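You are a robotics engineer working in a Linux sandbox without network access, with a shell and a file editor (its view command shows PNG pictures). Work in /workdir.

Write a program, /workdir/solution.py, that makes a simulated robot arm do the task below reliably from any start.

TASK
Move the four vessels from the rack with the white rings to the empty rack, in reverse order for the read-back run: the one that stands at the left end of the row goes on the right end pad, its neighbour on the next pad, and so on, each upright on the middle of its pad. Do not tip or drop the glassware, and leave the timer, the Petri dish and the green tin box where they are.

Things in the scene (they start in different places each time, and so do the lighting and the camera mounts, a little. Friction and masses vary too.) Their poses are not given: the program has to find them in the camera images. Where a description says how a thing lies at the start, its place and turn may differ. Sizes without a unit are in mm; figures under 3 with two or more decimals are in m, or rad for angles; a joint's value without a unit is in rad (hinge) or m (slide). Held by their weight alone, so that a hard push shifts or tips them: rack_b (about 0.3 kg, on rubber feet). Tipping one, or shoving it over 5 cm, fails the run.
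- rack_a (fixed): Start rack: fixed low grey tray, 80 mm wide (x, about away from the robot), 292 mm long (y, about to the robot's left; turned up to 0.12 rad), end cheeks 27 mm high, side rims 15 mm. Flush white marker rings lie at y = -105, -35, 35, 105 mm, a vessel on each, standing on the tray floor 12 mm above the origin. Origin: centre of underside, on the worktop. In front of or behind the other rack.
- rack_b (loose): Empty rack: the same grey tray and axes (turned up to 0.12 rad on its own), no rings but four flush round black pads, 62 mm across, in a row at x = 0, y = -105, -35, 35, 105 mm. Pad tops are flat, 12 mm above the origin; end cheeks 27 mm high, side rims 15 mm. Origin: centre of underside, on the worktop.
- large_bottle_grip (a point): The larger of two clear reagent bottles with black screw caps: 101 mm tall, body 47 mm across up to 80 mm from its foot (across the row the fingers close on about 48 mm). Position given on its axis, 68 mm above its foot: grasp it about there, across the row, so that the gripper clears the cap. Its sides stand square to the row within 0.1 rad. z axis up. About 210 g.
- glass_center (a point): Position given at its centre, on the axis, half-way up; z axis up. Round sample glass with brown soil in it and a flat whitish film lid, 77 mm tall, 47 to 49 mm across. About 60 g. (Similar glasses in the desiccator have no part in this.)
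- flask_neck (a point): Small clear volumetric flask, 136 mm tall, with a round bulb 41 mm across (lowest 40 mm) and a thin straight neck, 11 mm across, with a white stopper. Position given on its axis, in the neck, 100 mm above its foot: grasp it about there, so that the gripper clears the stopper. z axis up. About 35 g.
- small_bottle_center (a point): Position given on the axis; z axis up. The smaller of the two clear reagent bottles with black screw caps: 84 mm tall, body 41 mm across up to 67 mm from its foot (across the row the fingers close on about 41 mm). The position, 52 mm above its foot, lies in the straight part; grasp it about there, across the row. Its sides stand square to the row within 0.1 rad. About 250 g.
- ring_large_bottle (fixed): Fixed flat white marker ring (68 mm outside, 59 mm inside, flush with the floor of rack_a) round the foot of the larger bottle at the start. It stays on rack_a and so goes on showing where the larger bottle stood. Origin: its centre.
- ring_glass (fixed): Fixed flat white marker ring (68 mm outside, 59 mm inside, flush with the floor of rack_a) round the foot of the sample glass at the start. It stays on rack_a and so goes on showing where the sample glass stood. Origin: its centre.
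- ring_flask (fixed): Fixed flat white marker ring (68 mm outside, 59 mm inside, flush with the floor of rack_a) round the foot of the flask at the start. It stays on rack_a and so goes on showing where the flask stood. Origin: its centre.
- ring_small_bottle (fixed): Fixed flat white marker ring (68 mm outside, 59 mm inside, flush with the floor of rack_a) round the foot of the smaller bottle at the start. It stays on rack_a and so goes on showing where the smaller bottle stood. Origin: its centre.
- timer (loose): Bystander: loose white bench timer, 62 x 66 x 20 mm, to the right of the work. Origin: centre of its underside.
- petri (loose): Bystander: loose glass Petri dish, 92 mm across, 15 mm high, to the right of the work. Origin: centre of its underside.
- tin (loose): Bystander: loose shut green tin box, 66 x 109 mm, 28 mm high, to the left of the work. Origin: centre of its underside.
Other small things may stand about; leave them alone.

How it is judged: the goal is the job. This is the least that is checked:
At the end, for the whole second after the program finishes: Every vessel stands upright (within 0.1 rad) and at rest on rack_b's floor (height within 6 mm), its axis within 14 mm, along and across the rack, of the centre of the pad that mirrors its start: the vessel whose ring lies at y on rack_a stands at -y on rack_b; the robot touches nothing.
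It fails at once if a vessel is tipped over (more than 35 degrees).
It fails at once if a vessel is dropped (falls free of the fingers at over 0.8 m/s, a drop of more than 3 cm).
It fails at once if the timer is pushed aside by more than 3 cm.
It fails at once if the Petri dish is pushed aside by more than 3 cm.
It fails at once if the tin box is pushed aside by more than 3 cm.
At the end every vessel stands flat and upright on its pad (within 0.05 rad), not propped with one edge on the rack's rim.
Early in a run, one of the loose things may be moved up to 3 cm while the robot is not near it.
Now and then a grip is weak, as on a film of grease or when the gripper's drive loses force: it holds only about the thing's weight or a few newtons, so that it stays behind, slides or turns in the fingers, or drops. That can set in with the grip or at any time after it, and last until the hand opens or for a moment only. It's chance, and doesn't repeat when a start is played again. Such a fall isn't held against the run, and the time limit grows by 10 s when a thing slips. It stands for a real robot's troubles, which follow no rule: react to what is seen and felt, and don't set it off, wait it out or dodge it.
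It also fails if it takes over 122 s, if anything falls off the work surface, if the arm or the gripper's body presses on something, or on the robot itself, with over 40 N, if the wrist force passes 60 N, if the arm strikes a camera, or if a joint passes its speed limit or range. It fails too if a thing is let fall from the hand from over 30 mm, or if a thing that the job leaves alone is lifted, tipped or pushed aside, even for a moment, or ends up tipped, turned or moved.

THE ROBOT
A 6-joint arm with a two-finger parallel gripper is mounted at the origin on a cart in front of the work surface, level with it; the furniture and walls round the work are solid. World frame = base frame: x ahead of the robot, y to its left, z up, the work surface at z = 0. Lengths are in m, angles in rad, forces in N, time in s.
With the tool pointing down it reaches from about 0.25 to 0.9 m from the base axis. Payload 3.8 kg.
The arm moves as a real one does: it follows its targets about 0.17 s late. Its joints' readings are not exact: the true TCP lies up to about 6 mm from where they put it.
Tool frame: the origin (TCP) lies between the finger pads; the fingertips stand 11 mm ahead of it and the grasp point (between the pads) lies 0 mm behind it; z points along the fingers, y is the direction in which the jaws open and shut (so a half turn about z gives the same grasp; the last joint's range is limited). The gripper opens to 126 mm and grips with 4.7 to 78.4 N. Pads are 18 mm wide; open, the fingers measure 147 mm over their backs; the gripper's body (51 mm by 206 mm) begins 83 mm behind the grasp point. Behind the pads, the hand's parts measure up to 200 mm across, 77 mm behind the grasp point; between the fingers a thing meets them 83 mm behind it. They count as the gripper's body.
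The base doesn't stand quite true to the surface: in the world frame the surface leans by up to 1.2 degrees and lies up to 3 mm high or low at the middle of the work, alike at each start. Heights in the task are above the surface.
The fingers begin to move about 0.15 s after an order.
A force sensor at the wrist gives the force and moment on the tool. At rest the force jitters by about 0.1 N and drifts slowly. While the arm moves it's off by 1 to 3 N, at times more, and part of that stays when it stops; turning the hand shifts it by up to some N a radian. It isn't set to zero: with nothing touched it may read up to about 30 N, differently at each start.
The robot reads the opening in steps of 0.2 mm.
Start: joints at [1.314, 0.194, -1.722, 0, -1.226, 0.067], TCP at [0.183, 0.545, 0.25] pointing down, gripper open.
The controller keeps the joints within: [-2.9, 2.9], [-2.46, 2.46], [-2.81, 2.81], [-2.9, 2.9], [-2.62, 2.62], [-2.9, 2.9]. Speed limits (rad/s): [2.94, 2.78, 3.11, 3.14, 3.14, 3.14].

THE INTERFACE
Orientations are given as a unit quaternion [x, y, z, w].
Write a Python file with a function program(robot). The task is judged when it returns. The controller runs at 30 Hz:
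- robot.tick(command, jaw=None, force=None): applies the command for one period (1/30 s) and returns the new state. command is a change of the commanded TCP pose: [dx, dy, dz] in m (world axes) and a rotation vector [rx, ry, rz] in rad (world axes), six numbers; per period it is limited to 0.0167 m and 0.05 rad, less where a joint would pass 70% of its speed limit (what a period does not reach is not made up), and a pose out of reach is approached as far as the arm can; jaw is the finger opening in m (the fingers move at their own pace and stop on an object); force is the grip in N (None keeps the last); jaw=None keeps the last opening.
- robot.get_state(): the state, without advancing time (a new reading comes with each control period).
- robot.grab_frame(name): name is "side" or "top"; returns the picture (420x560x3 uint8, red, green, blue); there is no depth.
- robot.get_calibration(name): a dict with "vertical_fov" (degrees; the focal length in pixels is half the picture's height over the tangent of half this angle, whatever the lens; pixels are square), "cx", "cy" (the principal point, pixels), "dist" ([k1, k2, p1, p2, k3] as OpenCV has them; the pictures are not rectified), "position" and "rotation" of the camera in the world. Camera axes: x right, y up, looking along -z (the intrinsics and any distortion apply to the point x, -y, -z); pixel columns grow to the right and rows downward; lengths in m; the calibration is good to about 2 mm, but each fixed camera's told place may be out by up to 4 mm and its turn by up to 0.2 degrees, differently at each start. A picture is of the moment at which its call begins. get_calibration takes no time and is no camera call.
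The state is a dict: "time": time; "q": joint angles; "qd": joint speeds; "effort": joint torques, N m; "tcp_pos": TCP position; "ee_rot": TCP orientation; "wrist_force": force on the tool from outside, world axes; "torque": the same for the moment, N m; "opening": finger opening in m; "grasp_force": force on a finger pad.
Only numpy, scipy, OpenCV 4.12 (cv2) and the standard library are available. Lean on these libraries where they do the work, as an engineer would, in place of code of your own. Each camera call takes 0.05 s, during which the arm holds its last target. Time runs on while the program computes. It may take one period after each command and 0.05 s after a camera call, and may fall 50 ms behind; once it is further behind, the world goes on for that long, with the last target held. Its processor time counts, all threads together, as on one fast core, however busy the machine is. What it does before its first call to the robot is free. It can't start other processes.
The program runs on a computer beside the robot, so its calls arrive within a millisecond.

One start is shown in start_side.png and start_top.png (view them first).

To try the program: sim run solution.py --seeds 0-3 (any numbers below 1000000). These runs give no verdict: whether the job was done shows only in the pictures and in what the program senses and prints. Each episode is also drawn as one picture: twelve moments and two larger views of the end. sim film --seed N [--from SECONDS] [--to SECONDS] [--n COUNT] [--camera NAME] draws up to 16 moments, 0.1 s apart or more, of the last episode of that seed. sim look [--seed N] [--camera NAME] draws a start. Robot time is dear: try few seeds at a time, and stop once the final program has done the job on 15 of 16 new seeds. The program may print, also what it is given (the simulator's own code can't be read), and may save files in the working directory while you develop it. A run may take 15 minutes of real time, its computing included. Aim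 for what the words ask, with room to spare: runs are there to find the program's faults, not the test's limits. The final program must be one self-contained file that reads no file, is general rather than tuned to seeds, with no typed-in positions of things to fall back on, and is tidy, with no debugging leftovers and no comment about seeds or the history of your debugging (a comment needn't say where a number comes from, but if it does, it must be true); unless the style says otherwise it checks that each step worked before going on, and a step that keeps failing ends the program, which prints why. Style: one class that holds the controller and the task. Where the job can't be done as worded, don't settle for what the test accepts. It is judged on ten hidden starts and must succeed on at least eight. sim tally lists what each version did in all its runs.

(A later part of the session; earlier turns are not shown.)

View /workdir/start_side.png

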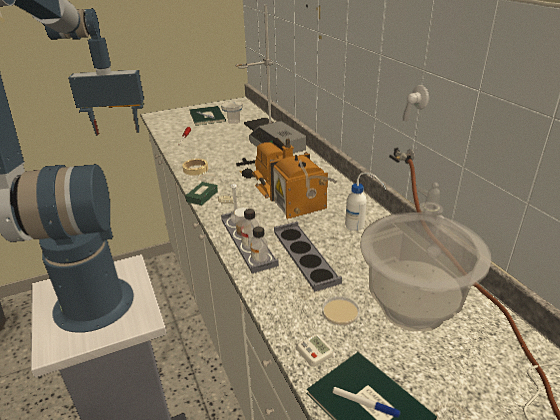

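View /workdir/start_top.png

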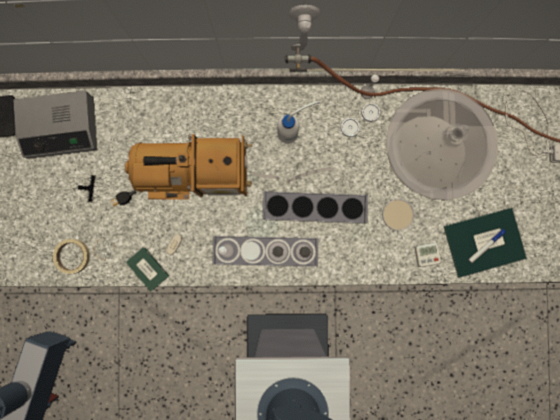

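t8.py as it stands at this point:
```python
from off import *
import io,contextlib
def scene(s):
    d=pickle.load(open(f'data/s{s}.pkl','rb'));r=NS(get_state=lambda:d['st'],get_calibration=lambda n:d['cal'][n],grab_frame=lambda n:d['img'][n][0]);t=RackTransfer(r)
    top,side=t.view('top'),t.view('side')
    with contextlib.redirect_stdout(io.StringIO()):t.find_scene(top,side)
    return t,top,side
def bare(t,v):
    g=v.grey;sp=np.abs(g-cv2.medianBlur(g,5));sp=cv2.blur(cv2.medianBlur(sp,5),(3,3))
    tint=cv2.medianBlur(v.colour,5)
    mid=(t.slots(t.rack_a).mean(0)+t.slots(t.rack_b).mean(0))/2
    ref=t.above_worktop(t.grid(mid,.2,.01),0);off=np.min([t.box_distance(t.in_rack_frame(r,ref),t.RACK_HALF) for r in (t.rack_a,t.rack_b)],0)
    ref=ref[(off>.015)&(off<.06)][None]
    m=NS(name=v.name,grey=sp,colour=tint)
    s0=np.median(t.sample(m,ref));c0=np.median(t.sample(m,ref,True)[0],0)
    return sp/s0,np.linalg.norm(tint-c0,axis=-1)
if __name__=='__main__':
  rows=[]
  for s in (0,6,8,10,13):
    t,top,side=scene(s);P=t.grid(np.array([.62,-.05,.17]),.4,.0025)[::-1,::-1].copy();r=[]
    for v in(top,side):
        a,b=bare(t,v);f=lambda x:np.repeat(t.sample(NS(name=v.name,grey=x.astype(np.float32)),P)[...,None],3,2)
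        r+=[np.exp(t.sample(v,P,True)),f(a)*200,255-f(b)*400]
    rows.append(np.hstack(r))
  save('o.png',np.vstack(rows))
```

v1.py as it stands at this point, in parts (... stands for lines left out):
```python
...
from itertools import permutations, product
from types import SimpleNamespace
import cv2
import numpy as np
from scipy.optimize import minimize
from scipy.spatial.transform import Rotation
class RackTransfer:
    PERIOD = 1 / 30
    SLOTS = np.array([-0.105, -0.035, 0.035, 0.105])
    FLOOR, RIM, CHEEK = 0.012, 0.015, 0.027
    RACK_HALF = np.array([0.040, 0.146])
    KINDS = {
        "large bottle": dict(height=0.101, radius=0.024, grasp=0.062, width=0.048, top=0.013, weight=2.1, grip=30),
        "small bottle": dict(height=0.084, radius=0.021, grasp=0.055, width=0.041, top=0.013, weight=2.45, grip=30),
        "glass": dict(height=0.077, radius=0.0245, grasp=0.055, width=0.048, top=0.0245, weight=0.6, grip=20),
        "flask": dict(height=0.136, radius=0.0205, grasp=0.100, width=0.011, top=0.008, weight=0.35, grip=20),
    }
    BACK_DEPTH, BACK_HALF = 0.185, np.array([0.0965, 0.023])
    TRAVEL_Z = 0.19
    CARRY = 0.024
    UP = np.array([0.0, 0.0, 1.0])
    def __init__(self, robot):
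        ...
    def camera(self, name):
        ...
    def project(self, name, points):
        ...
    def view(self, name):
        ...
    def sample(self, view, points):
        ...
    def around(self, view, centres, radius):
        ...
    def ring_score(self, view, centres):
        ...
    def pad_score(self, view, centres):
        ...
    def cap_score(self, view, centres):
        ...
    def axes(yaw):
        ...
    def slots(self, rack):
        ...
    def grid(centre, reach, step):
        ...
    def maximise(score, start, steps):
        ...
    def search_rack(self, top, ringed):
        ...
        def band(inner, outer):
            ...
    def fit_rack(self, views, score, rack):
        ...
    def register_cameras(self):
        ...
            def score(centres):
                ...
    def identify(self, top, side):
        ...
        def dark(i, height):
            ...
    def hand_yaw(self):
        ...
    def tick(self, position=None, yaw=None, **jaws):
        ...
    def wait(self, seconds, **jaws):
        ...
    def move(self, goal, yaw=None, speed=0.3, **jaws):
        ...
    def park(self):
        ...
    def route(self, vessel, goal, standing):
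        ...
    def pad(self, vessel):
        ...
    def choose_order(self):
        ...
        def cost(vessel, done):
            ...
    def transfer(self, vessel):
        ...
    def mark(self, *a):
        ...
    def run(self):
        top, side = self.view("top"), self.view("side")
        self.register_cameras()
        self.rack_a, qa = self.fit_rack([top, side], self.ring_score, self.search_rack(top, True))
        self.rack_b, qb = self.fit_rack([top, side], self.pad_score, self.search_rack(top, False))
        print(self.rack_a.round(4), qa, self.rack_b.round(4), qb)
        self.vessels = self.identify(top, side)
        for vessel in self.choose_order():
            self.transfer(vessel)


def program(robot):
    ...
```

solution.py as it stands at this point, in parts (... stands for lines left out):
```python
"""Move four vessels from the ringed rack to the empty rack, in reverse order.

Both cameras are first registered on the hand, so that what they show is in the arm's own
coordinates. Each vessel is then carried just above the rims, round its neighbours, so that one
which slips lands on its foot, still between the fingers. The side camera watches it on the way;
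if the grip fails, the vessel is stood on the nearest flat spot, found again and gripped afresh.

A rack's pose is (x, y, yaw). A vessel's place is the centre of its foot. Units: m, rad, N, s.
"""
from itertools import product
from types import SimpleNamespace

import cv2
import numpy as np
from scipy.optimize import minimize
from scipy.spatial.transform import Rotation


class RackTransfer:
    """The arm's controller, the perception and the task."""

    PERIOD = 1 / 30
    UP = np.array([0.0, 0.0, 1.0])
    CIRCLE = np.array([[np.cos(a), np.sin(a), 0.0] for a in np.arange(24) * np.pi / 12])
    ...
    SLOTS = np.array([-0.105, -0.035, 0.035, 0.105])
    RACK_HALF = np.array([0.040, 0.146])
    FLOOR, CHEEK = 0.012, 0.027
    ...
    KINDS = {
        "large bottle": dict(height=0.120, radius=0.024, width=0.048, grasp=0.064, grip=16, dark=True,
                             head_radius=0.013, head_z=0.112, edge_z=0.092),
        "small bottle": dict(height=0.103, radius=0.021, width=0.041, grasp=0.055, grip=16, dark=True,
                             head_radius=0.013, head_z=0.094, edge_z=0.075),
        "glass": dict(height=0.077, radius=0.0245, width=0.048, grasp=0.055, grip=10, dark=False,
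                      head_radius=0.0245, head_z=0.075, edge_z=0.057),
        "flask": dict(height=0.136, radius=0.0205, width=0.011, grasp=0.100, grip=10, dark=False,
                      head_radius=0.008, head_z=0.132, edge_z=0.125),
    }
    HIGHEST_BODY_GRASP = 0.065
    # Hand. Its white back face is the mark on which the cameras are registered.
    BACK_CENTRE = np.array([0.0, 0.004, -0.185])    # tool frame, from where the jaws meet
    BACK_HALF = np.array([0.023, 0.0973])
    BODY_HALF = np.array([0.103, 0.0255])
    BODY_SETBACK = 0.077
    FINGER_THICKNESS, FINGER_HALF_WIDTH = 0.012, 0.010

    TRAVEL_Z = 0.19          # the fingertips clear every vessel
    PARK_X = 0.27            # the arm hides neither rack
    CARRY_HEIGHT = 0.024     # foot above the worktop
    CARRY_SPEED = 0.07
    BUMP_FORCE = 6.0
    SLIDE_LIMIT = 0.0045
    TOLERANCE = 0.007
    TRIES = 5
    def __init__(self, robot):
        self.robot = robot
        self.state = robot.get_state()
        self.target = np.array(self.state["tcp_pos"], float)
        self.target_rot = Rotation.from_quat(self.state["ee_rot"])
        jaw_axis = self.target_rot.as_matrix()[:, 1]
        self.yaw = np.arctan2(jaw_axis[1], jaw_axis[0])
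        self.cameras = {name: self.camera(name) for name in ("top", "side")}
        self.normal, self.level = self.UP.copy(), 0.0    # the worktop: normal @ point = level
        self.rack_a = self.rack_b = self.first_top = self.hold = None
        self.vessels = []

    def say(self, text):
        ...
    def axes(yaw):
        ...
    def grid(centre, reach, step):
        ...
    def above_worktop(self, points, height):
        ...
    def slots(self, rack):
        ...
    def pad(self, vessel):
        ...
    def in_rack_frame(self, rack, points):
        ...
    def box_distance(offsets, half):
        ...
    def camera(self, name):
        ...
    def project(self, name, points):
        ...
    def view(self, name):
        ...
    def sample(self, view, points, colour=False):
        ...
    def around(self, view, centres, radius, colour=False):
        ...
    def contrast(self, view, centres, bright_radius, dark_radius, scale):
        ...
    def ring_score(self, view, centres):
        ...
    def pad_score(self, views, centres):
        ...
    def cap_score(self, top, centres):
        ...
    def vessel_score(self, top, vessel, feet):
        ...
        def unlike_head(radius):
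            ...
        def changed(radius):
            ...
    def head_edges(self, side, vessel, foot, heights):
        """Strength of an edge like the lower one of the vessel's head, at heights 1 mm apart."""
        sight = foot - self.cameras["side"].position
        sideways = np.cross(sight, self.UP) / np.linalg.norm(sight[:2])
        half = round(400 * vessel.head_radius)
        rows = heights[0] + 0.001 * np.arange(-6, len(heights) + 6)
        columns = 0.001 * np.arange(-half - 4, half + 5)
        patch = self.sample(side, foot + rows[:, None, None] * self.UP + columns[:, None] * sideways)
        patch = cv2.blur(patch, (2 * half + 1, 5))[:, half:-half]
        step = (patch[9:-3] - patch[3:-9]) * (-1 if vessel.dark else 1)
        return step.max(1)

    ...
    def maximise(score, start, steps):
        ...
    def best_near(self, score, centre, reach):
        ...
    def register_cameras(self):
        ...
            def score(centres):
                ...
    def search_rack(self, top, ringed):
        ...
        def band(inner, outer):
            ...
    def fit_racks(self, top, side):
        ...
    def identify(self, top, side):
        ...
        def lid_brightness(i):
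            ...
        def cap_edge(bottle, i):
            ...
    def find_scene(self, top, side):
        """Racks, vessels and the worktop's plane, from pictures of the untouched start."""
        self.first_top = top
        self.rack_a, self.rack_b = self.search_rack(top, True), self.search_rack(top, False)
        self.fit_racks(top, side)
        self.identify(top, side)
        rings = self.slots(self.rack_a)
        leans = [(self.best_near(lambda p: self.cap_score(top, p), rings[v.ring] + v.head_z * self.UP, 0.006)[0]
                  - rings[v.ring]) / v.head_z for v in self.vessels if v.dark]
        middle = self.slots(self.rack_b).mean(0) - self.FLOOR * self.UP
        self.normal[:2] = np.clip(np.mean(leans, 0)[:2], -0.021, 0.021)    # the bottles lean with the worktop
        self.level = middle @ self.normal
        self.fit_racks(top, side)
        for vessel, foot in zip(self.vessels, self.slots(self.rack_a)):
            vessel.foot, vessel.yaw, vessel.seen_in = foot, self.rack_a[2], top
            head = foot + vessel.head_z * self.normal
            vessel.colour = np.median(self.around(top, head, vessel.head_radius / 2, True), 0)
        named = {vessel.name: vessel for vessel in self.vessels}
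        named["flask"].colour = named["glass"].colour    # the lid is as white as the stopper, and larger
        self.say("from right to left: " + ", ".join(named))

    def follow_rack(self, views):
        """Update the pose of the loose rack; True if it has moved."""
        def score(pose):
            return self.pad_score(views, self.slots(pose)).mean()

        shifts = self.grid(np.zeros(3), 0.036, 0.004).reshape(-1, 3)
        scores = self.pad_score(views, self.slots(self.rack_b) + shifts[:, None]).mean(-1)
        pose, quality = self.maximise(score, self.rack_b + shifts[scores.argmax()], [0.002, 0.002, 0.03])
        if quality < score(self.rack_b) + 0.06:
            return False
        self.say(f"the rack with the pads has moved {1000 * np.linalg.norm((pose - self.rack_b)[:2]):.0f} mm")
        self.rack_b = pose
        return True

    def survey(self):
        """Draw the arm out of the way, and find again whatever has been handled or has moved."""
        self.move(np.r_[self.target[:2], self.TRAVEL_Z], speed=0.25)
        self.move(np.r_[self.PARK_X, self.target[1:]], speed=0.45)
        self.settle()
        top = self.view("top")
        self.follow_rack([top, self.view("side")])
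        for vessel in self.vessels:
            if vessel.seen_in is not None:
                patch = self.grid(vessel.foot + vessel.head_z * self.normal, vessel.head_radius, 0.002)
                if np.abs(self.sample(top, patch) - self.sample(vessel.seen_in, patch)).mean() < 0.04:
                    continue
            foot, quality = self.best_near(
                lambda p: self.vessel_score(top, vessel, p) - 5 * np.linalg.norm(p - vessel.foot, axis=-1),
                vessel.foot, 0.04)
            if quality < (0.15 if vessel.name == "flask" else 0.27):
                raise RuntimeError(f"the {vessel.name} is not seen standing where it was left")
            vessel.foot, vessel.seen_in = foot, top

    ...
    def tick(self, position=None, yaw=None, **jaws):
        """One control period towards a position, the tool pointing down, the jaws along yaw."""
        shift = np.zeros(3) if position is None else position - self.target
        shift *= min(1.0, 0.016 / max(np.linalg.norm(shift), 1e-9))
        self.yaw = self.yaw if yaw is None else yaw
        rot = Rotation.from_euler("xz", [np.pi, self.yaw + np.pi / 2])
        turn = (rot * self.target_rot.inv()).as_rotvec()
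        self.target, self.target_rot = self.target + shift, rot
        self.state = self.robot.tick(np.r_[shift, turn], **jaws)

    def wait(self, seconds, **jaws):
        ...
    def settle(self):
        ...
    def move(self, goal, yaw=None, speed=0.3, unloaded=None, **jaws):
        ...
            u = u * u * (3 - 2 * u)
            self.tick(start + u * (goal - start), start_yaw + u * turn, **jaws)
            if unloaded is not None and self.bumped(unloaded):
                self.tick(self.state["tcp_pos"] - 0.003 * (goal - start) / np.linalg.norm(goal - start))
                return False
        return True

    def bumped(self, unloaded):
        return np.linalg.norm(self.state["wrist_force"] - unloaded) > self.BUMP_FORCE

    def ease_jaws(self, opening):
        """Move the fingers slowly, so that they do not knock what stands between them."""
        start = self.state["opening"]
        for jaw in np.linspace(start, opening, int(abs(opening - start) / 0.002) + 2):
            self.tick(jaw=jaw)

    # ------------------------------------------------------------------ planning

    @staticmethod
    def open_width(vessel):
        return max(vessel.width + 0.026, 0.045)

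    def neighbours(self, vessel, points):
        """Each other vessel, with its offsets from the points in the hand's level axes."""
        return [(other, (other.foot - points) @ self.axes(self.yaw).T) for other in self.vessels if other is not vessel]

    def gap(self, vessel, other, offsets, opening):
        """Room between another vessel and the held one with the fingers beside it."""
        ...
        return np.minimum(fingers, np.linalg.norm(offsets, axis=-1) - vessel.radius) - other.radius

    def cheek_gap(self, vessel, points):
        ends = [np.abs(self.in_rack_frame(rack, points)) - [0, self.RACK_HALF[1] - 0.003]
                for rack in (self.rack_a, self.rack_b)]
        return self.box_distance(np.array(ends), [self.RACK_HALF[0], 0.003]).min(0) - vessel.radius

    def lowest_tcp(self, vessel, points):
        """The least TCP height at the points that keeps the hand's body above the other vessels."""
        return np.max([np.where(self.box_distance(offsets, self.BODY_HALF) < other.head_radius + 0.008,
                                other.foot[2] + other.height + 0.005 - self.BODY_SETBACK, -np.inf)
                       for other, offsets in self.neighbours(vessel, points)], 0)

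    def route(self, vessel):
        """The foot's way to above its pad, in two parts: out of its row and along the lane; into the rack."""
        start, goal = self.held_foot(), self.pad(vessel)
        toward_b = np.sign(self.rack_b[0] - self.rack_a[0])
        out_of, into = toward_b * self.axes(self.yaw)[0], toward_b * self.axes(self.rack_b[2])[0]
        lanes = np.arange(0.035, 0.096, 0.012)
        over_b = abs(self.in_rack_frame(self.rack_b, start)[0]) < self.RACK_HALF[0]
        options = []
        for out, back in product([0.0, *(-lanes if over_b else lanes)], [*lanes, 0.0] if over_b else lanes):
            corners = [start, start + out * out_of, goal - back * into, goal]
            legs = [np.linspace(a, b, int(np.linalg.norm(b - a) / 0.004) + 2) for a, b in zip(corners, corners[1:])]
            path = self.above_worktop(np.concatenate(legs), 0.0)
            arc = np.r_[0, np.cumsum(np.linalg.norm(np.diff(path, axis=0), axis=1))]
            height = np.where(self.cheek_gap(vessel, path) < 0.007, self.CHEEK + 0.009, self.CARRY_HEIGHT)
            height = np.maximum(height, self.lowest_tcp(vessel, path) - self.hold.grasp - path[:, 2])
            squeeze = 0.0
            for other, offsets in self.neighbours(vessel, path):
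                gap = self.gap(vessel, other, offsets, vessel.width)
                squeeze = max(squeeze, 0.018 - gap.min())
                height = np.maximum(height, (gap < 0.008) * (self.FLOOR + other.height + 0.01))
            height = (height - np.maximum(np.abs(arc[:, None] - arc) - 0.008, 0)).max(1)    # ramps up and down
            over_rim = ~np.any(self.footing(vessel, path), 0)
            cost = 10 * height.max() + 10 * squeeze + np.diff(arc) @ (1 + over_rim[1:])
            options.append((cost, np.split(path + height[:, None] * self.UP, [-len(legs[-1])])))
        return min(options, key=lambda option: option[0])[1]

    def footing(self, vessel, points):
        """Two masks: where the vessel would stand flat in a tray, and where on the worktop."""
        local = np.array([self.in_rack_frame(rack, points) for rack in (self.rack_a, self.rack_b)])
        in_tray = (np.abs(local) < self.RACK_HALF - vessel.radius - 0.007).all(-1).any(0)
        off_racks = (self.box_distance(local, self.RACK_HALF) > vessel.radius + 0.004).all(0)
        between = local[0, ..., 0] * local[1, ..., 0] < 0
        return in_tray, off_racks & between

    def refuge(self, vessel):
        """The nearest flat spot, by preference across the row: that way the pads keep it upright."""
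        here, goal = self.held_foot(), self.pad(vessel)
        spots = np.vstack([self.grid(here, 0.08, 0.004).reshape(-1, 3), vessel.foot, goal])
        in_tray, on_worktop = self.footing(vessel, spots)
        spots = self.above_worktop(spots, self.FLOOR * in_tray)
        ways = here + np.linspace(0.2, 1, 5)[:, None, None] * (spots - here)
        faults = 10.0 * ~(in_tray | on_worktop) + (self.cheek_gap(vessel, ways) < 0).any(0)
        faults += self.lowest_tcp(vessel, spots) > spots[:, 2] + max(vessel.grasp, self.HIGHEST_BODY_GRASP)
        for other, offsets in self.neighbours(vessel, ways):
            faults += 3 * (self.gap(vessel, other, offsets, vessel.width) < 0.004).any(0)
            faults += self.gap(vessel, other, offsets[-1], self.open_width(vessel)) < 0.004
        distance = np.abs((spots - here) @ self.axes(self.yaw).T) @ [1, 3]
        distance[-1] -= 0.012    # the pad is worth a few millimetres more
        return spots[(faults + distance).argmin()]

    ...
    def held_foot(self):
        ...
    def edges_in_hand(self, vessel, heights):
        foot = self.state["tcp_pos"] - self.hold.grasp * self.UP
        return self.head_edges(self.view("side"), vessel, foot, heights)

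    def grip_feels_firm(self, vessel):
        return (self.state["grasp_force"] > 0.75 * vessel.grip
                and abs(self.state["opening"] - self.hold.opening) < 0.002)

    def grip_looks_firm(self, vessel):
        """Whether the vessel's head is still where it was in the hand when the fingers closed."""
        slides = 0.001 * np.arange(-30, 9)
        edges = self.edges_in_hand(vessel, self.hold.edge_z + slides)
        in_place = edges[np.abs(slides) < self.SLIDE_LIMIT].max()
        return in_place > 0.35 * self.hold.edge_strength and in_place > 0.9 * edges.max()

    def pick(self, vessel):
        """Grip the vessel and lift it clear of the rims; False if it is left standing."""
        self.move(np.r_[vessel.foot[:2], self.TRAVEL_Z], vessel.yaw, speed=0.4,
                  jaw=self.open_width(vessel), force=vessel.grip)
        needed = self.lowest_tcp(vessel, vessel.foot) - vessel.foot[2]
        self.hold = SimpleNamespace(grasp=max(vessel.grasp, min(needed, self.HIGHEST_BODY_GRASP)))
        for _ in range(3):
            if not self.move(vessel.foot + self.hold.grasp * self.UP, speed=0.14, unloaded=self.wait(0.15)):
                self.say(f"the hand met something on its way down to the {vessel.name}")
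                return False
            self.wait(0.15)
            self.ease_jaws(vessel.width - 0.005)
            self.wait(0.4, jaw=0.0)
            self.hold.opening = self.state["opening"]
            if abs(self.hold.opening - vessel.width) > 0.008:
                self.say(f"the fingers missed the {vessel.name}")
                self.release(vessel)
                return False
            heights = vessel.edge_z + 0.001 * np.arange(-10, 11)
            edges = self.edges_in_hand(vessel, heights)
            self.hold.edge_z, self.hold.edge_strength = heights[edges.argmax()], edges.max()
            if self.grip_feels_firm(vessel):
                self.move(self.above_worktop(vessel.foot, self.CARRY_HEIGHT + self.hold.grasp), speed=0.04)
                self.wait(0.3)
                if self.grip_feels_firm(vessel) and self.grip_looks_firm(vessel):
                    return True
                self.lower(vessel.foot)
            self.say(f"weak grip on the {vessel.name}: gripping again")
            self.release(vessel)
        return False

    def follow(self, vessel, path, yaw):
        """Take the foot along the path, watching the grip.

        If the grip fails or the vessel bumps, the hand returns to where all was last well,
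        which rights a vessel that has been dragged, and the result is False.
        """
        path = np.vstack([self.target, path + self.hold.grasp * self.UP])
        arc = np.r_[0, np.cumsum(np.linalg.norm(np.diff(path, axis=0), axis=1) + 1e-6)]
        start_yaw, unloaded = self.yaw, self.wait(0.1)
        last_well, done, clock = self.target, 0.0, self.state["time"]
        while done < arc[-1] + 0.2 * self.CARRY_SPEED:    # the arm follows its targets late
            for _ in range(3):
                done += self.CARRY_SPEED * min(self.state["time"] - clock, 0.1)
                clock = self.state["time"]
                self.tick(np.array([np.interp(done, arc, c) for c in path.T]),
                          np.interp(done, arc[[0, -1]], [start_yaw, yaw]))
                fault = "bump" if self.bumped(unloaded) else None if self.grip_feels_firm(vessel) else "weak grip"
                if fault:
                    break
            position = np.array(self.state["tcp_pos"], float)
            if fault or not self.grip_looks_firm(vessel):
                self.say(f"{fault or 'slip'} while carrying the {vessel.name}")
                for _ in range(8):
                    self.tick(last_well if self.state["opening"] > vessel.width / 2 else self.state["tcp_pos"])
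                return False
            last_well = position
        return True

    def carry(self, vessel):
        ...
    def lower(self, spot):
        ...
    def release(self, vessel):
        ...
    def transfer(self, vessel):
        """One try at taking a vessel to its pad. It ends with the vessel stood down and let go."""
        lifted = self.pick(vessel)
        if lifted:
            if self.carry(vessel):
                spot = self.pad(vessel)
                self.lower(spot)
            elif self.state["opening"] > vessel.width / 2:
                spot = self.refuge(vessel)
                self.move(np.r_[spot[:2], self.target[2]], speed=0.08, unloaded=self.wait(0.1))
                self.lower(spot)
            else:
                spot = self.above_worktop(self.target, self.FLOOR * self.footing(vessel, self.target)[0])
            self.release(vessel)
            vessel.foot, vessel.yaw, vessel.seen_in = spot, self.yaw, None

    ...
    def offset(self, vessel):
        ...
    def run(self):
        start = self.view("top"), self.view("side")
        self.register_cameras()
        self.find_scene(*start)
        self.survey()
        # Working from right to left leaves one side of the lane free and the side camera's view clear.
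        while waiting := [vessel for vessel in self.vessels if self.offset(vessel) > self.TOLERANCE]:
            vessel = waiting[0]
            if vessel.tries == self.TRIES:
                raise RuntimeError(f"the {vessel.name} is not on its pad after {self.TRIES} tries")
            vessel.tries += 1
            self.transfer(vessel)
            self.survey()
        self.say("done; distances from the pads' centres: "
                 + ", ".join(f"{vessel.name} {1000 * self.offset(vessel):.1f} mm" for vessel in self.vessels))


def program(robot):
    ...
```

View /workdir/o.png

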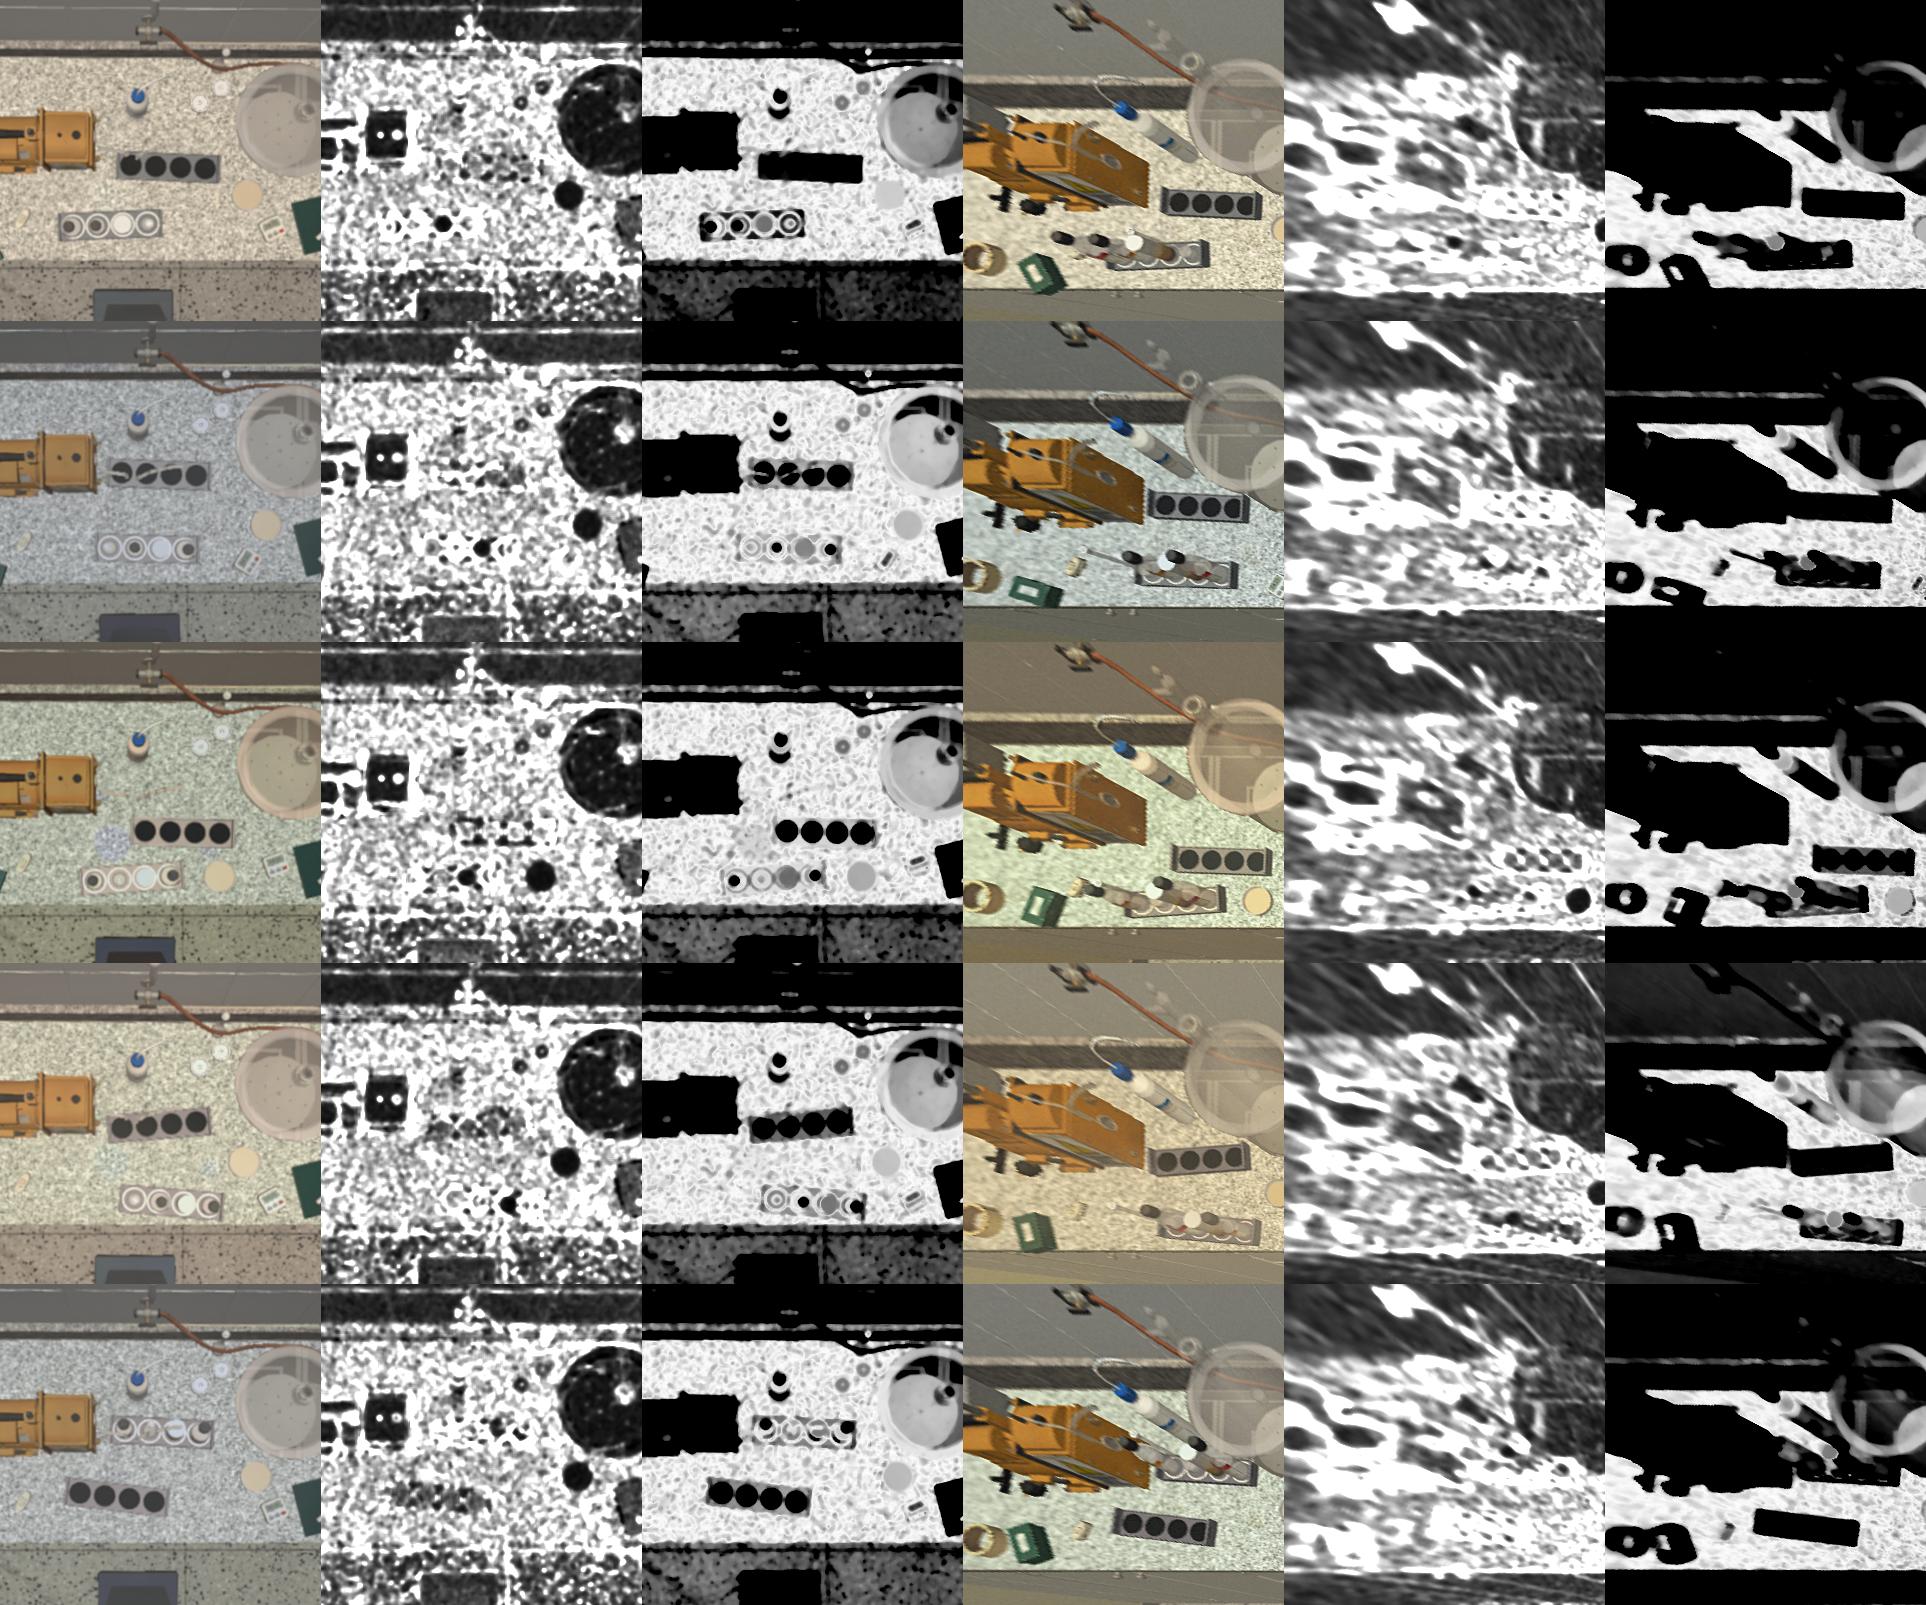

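```bash
cd /workdir; python3 - <<'E'
s=open('solution.py').read()
def rep(a,b,n=1):
    global s
    assert s.count(a)==n,(a,s.count(a));s=s.replace(a,b)
def cut(a,b,new):
    global s
    i=s.index(a);j=s.index(b,i);s=s[:i]+new+s[j:]
rep('''if the grip fails, the vessel is stood on the nearest flat spot, found again and gripped afresh.
''','''if the grip fails, the vessel is stood on the nearest flat spot, found again and gripped afresh.
The jaws lie across the rows, except where the hand's long body must turn away from tall apparatus.
''')
rep('''    TRAVEL_Z = 0.19 ''','''    # The hand's yaw is the heading of its jaw axis. Beyond MAX_YAW the last joint runs out of range.
    TURNS = np.linspace(-1.1, 1.1, 23)
    MAX_YAW = 0.75
    MAP_CENTRE, MAP_REACH, MAP_STEP = np.array([0.55, 0.0, 0.18]), 0.44, 0.004
    MAP_YAWS = np.linspace(-1.3, 0.8, 22)
    BODY_MARGIN = 0.012

    TRAVEL_Z = 0.19 ''')
rep("self.first_top = self.hold = None","self.first_top = self.room = self.hold = None")
rep('''    def follow_rack(''','''    def map_apparatus(self, top):
        """Chart the room that the hand's body has beside bulky things, for each place and yaw.

        Whatever is large, and has not the worktop's colour or speckles, is taken to reach the body.
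        """
        points = self.grid(self.MAP_CENTRE, self.MAP_REACH, self.MAP_STEP)
        speckles = cv2.blur(cv2.medianBlur(np.abs(top.grey - cv2.medianBlur(top.grey, 5)), 5), (3, 3))
        smoothed = SimpleNamespace(name="top", grey=speckles, colour=cv2.medianBlur(top.colour, 5))
        speckles, colour = self.sample(smoothed, points), self.sample(smoothed, points, True)
        eye = self.cameras["top"].position
        ground = eye + (points - eye) * eye[2] / (eye[2] - self.MAP_CENTRE[2])
        from_racks = np.min([self.box_distance(self.in_rack_frame(rack, ground), self.RACK_HALF)
                             for rack in (self.rack_a, self.rack_b)], 0)
        bare = (from_racks > 0.015) & (from_racks < 0.06)
        plain = cv2.dilate(np.uint8(speckles < 0.45 * np.median(speckles[bare])), np.ones((5, 5)))
        tinted = np.linalg.norm(colour - np.median(colour[bare], 0), axis=-1) > 0.4
        covered = (plain | tinted) & (from_racks > 0.005) & (points[..., 0] > min(self.rack_a[0], self.rack_b[0]))
        covered = cv2.morphologyEx(np.uint8(covered), cv2.MORPH_OPEN, np.ones((11, 11)))
        _, labels, stats, _ = cv2.connectedComponentsWithStats(covered, connectivity=4)
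        bulky = (covered > 0) & (stats[labels, cv2.CC_STAT_AREA] * self.MAP_STEP ** 2 > 0.016)
        distance = np.float32(distance_transform_edt(~bulky) - distance_transform_edt(bulky)) * self.MAP_STEP
        cells = self.grid(np.zeros(3), 0.112, self.MAP_STEP)
        self.room = np.array([cv2.erode(distance, np.uint8(self.box_distance(cells @ self.axes(yaw).T, self.BODY_HALF) < 0.002))
                              for yaw in self.MAP_YAWS])

    def follow_rack(''')
rep("from scipy.optimize","from scipy.ndimage import distance_transform_edt, map_coordinates\nfrom scipy.optimize")
rep("vessel.foot, vessel.yaw, vessel.seen_in = foot, self.rack_a[2], top","vessel.foot, vessel.seen_in = foot, top")
rep("vessel.foot, vessel.yaw, vessel.seen_in = spot, self.yaw, None","vessel.foot, vessel.seen_in = spot, None")
rep("self.target[1:]], speed=0.45)","self.target[1:]], 0.0, speed=0.45)")
rep("        self.find_scene(*start)\n","        self.find_scene(top, side)\n        self.map_apparatus(top)\n")
rep('start = self.view("top"), self.view("side")','top, side = self.view("top"), self.view("side")')
rep("np.arange(-half - 4, half + 5)","np.arange(-half - 6, half + 7)")
cut('    def neighbours(','    def gap(','''    def crowding(self, points, yaws):
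        """By how much the hand's body lacks its margin from the apparatus."""
        cells = (points - self.MAP_CENTRE + self.MAP_REACH) / self.MAP_STEP
        layers = np.interp(yaws, self.MAP_YAWS, np.arange(len(self.MAP_YAWS)))
        index = np.broadcast_arrays(layers, cells[..., 0], cells[..., 1])
        return np.maximum(self.BODY_MARGIN - map_coordinates(self.room, index, order=1, mode="nearest"), 0)

    def turns(self, points, yaws):
        """For each point, the least turn from the given yaw that makes room for the hand's body."""
        options = np.minimum(yaws[:, None] + self.TURNS, self.MAX_YAW)
        best = (self.crowding(points[:, None], options) + 0.008 * np.abs(self.TURNS)).argmin(1)
        return options[np.arange(len(yaws)), best] - yaws

    def neighbours(self, vessel, points, yaws):
        """Each other vessel, with its offsets from the points along and across the jaw axis."""
        cos, sin = np.cos(yaws), np.sin(yaws)
        for other in self.vessels:
            if other is not vessel:
                dx, dy = other.foot[0] - points[..., 0], other.foot[1] - points[..., 1]
                yield other, np.stack([cos * dx + sin * dy, cos * dy - sin * dx], -1)

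''')
rep("def lowest_tcp(self, vessel, points):","def lowest_tcp(self, vessel, points, yaws):")
rep("self.neighbours(vessel, points)], 0)","self.neighbours(vessel, points, yaws)], 0)")
cut('    def route(','    def footing','''    def plan_along(self, vessel, path):
        """Heights and yaws for a path over the worktop: its cost, and rows of (x, y, z, yaw) of the foot."""
        arc = np.r_[0, np.cumsum(np.linalg.norm(np.diff(path, axis=0), axis=1))]
        apart = np.maximum(np.abs(arc[:, None] - arc) - 0.008, 0)

        def ramped(needs, slope):
            return np.maximum((needs - slope * apart).max(1), 0)

        square = np.linspace(self.rack_a[2], self.rack_b[2], len(path))
        turns = self.turns(path, square)
        yaws = square + ramped(turns, 10) - ramped(-turns, 10)
        height = np.where(self.cheek_gap(vessel, path) < 0.007, self.CHEEK + 0.009, self.CARRY_HEIGHT)
        height = np.maximum(height, self.lowest_tcp(vessel, path, yaws) - self.hold.grasp - path[:, 2])
        squeeze = 2 * self.crowding(path, yaws).max()
        for other, offsets in self.neighbours(vessel, path, yaws):
            gap = self.gap(vessel, other, offsets, vessel.width)
            squeeze += max(0.018 - gap.min(), 0)
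            height = np.maximum(height, (gap < 0.008) * (self.FLOOR + other.height + 0.01))
        over_rim = ~np.any(self.footing(vessel, path), 0)
        cost = 10 * (height.max() + squeeze) + 0.1 * np.abs(turns).max() + np.diff(arc) @ (1 + over_rim[1:])
        return cost, np.c_[path + ramped(height, 1)[:, None] * self.UP, yaws]

    def route(self, vessel):
        """The foot's way to above its pad, in two parts: out of its row and along the lane; into the rack."""
        start, goal = self.held_foot(), self.pad(vessel)
        toward_b = np.sign(self.rack_b[0] - self.rack_a[0])
        out_of, into = (toward_b * self.axes(rack[2])[0] for rack in (self.rack_a, self.rack_b))
        lanes = np.arange(0.035, 0.096, 0.012)
        over_b = abs(self.in_rack_frame(self.rack_b, start)[0]) < self.RACK_HALF[0]
        options = []
        for out, back in product([0.0, *(-lanes if over_b else lanes)], [*lanes, 0.0] if over_b else lanes):
            corners = [start, start + out * out_of, goal - back * into, goal]
            legs = [np.linspace(a, b, int(np.linalg.norm(b - a) / 0.004) + 2) for a, b in zip(corners, corners[1:])]
            cost, poses = self.plan_along(vessel, self.above_worktop(np.concatenate(legs), 0.0))
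            options.append((cost, np.split(poses, [-len(legs[-1])])))
        return min(options, key=lambda option: option[0])[1]

''')
rep("faults += self.lowest_tcp(vessel, spots) >","faults += 300 * self.crowding(spots, self.yaw)\n        faults += self.lowest_tcp(vessel, spots, self.yaw) >")
rep("self.neighbours(vessel, ways)","self.neighbours(vessel, ways, self.yaw)")
cut('    def grip_looks_firm','    def pick','''    def grip_looks_firm(self, vessel):
        """Whether the vessel's head is still where it was in the hand when the fingers closed."""
        slides = 0.001 * np.arange(-30, 9)
        edges = self.edges_in_hand(vessel, self.hold.edge_z + slides)
        in_place = edges[np.abs(slides) < self.SLIDE_LIMIT].max()
        before, self.hold.edge_strength = self.hold.edge_strength, in_place
        if before < 0.2:    # a finger has come to hide it
            return True
        return in_place > 0.4 * before and edges.max() < max(1.1 * in_place, 0.3)

''')
rep('''        self.move(np.r_[vessel.foot[:2], self.TRAVEL_Z], vessel.yaw, speed=0.4,
                  jaw=self.open_width(vessel), force=vessel.grip)
        needed = self.lowest_tcp(vessel, vessel.foot) - vessel.foot[2]
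''','''        yaw = self.rack_a[2] + self.turns(vessel.foot[None], self.rack_a[2:])[0]
        self.move(np.r_[vessel.foot[:2], self.TRAVEL_Z], yaw, speed=0.4, jaw=self.open_width(vessel), force=vessel.grip)
        needed = self.lowest_tcp(vessel, vessel.foot, yaw) - vessel.foot[2]
''')
cut('    def follow(self','    def lower','''    def follow(self, vessel, poses):
        """Take the foot through the poses, watching the grip.

        If the grip fails or the vessel bumps, the hand returns to where all was last well,
        which rights a vessel that has been dragged, and the result is False.
        """
        poses = np.vstack([np.r_[self.target, self.yaw], poses + [0, 0, self.hold.grasp, 0]])
        arc = np.r_[0, np.cumsum(np.linalg.norm(np.diff(poses, axis=0) * [1, 1, 1, 0.08], axis=1) + 1e-6)]
        start_yaw, unloaded = self.yaw, self.wait(0.1)
        last_well, done, clock = self.target, 0.0, self.state["time"]
        while done < arc[-1] + 0.2 * self.CARRY_SPEED:    # the arm follows its targets late
            for _ in range(3):
                done += self.CARRY_SPEED * min(self.state["time"] - clock, 0.1)
                clock = self.state["time"]
                *position, yaw = (np.interp(done, arc, column) for column in poses.T)
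                self.tick(np.array(position), yaw)
                bumped = self.bumped(unloaded, self.yaw - start_yaw)
                fault = "bump" if bumped else None if self.grip_feels_firm(vessel) else "weak grip"
                if fault:
                    break
            position = np.array(self.state["tcp_pos"], float)
            if fault or not self.grip_looks_firm(vessel):
                self.say(f"{fault or 'slip'} while carrying the {vessel.name}")
                for _ in range(8):
                    self.tick(last_well if self.state["opening"] > vessel.width / 2 else self.state["tcp_pos"])
                return False
            last_well = position
        return True

    def carry(self, vessel):
        """Bring the held vessel above its pad, looking at the loose rack before going in."""
        self.follow_rack([self.view("top"), self.view("side")])
        for _ in range(3):
            approach, entry = self.route(vessel)
            if not self.follow(vessel, approach):
                return False
            if not self.follow_rack([self.view("top"), self.view("side")]):
                return self.follow(vessel, entry)
        return False

''')
rep('''    def bumped(self, unloaded):
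        return np.linalg.norm(self.state["wrist_force"] - unloaded) > self.BUMP_FORCE
''','''    def bumped(self, unloaded, turn=0.0):
        """Whether the wrist feels a contact; turning the hand shifts its reading."""
        return np.linalg.norm(self.state["wrist_force"] - unloaded) > self.BUMP_FORCE + 4 * abs(turn)
''')
cut('''        self.yaw = self.yaw if yaw is None else yaw
''','        rot = Rot','''        if yaw is not None:
            self.yaw += np.clip(yaw - self.yaw, -0.045, 0.045)
''')
open('solution.py','w').write(s)
E
cat > t9.py <<'E'
from t8 import *
def true_room(p):
    u,v=np.meshgrid(np.linspace(-.103,.103,52),np.linspace(-.0255,.0255,9));out=[]
    for x,y,z,a in p:
        X=x+u*np.cos(a)-v*np.sin(a);Y=y+u*np.sin(a)+v*np.cos(a)
        out.append((np.hypot(X-.716,Y+.379).min()-.140,np.hypot(np.maximum(.598-X,0),np.maximum(.107-Y,0)).min()))
    return np.min(out,0)*1000
ims=[]
for s in range(16):
    t,top,side=scene(s);t0=time.time();t.map_apparatus(top);t1=time.time()-t0
    if s%2: t.rack_b=t.rack_b+([.02,.02,0] if t.rack_b[0]<t.rack_a[0] else [0,-.03,0])
    P=t.grid(t.MAP_CENTRE,t.MAP_REACH,.002);im=np.exp(t.sample(top,P,True)).copy()
    r=cv2.resize(t.room[13],im.shape[:2]);im[np.abs(r-.012)<.0015]=(255,0,0);o=''
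    for v in t.vessels:
        t.hold=NS(grasp=v.grasp);t.yaw=t.rack_a[2]+t.turns(v.foot[None],t.rack_a[2:])[0];t.target=v.foot+[0,0,v.grasp+.012];t0=time.time();c=np.vstack(t.route(v));t2=time.time()-t0
        o+=' | %.2f %.2f [%.2f %.2f] h%.0f %s'%(t.yaw-t.rack_a[2],c[-1,3],c[:,3].min(),c[:,3].max(),(c[:,:3]@t.normal-t.level).max()*1000,true_room(np.vstack([c,np.r_[v.foot,t.yaw]])).clip(0,99).round());v.foot=t.pad(v)
        px=((c[:,:2]-P[0,0,:2])/.002)[:,::-1];cv2.polylines(im,[px.astype(np.int32)],False,(0,0,255))
        for k in (0,-1):
            b=c[k,:2]+np.array([[1,1],[1,-1],[-1,-1],[-1,1]])*t.BODY_HALF@t.axes(c[k,3])[:,:2];cv2.polylines(im,[((b-P[0,0,:2])/.002)[:,::-1].astype(np.int32)],True,(0,160,0))
    print(s,o,'%.2f %.2f'%(t1,t2));ims.append(im[::-1,::-1][30:350])
save('o.png',np.vstack([np.hstack(ims[k:k+4]) for k in range(0,16,4)]))
E
python3 t9.py
```

View /workdir/o.png

```text
0  | 0.00 -0.04 [-0.04 0.04] h24 [99. 55.] | 0.00 -0.04 [-0.04 0.04] h24 [99. 48.] | 0.00 -0.04 [-0.04 0.04] h24 [94. 19.] | 0.00 -0.04 [-0.04 0.04] h36 [24. 23.] 0.18 0.11
1  | 0.00 -0.40 [-0.45 0.11] h158 [75.  2.] | 0.00 -0.45 [-0.71 0.11] h158 [99. 12.] | 0.00 -0.02 [-0.02 0.11] h158 [99.  9.] | 0.00 -0.02 [-0.02 0.11] h24 [99. 16.] 0.15 0.08
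2  | 0.00 -0.11 [-0.11 -0.10] h24 [87. 64.] | 0.00 -0.11 [-0.11 -0.10] h24 [99. 99.] | 0.00 -0.11 [-0.11 -0.10] h24 [79. 83.] | 0.00 -0.01 [-0.10 -0.01] h36 [19. 13.] 0.15 0.11
3  | 0.00 -0.08 [-0.08 0.02] h24 [44. 39.] | 0.00 -0.08 [-0.08 0.02] h24 [99. 99.] | 0.00 -0.08 [-0.08 0.02] h24 [99. 99.] | 0.00 -0.08 [-0.08 0.02] h24 [86. 42.] 0.17 0.09
4  | 0.00 -0.09 [-0.09 0.09] h24 [99. 42.] | 0.00 -0.09 [-0.09 0.09] h24 [99. 99.] | 0.00 -0.09 [-0.09 0.09] h24 [99. 75.] | 0.00 -0.09 [-0.09 0.09] h24 [34. 57.] 0.15 0.10
5  | 0.30 -0.38 [-0.80 0.25] h24 [22. 14.] | 0.00 -0.11 [-0.11 -0.05] h24 [65. 35.] | 0.00 -0.11 [-0.11 -0.05] h24 [99. 99.] | 0.00 -0.11 [-0.11 -0.05] h24 [99. 86.] 0.15 0.08
6  | 0.00 -0.04 [-0.04 -0.03] h24 [99. 26.] | 0.00 -0.04 [-0.04 -0.03] h24 [99. 96.] | 0.00 -0.04 [-0.04 -0.03] h24 [99. 80.] | 0.00 -0.04 [-0.04 -0.03] h24 [53. 32.] 0.15 0.09
7  | 0.10 -0.06 [-0.29 0.05] h36 [18.  0.] | 0.00 -0.01 [-0.14 0.05] h36 [75. 11.] | 0.00 0.08 [-0.06 0.08] h36 [99. 63.] | 0.00 0.08 [-0.06 0.08] h24 [99. 78.] 0.15 0.08
8  | 0.00 -0.03 [-0.03 0.07] h24 [99. 98.] | 0.00 -0.03 [-0.03 0.07] h24 [99. 99.] | 0.00 -0.03 [-0.03 0.07] h36 [62. 74.] | 0.00 0.27 [-0.02 0.27] h36 [23. 69.] 0.13 0.10
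9  | 0.00 0.11 [0.06 0.11] h36 [36. 20.] | 0.00 0.11 [0.06 0.11] h24 [99. 90.] | 0.00 0.11 [0.06 0.11] h24 [99. 99.] | 0.00 0.11 [0.06 0.11] h24 [71. 47.] 0.13 0.08
10  | 0.00 0.08 [-0.09 0.08] h24 [60. 22.] | 0.00 0.08 [-0.09 0.08] h24 [99. 92.] | 0.00 0.08 [-0.09 0.08] h24 [99. 99.] | 0.00 0.08 [-0.09 0.08] h24 [58. 99.] 0.13 0.08
11  | 0.00 -0.09 [-0.11 -0.09] h24 [88. 74.] | 0.00 -0.09 [-0.11 -0.09] h24 [99. 99.] | 0.00 -0.09 [-0.11 -0.09] h24 [70. 65.] | -0.20 0.11 [-0.31 0.11] h36 [20. 11.] 0.13 0.09
12  | 0.00 -0.94 [-1.19 -0.08] h24 [40. 17.] | 0.00 -0.39 [-0.49 -0.08] h24 [99. 11.] | 0.00 -0.09 [-0.09 -0.08] h24 [99. 50.] | 0.00 -0.09 [-0.09 -0.08] h24 [99. 34.] 0.13 0.09
13  | 0.00 -1.22 [-1.22 -0.06] h24 [44.  0.] | 0.00 -0.64 [-0.82 -0.06] h24 [99.  6.] | 0.00 -0.12 [-0.12 -0.06] h24 [99. 39.] | 0.00 -0.12 [-0.12 -0.06] h24 [99. 32.] 0.15 0.08
14  | 0.00 0.06 [-0.14 0.09] h24 [60.  5.] | 0.00 0.06 [0.06 0.09] h24 [99. 62.] | 0.00 0.06 [0.06 0.09] h24 [99. 95.] | 0.00 0.06 [0.06 0.09] h24 [99. 25.] 0.15 0.09
15  | 0.00 -0.04 [-0.11 -0.04] h24 [99. 56.] | 0.00 -0.04 [-0.11 -0.04] h24 [99. 27.] | 0.00 -0.04 [-0.50 -0.04] h24 [94. 15.] | 0.00 -0.04 [-0.90 -0.04] h24 [24. 13.] 0.15 0.11
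```

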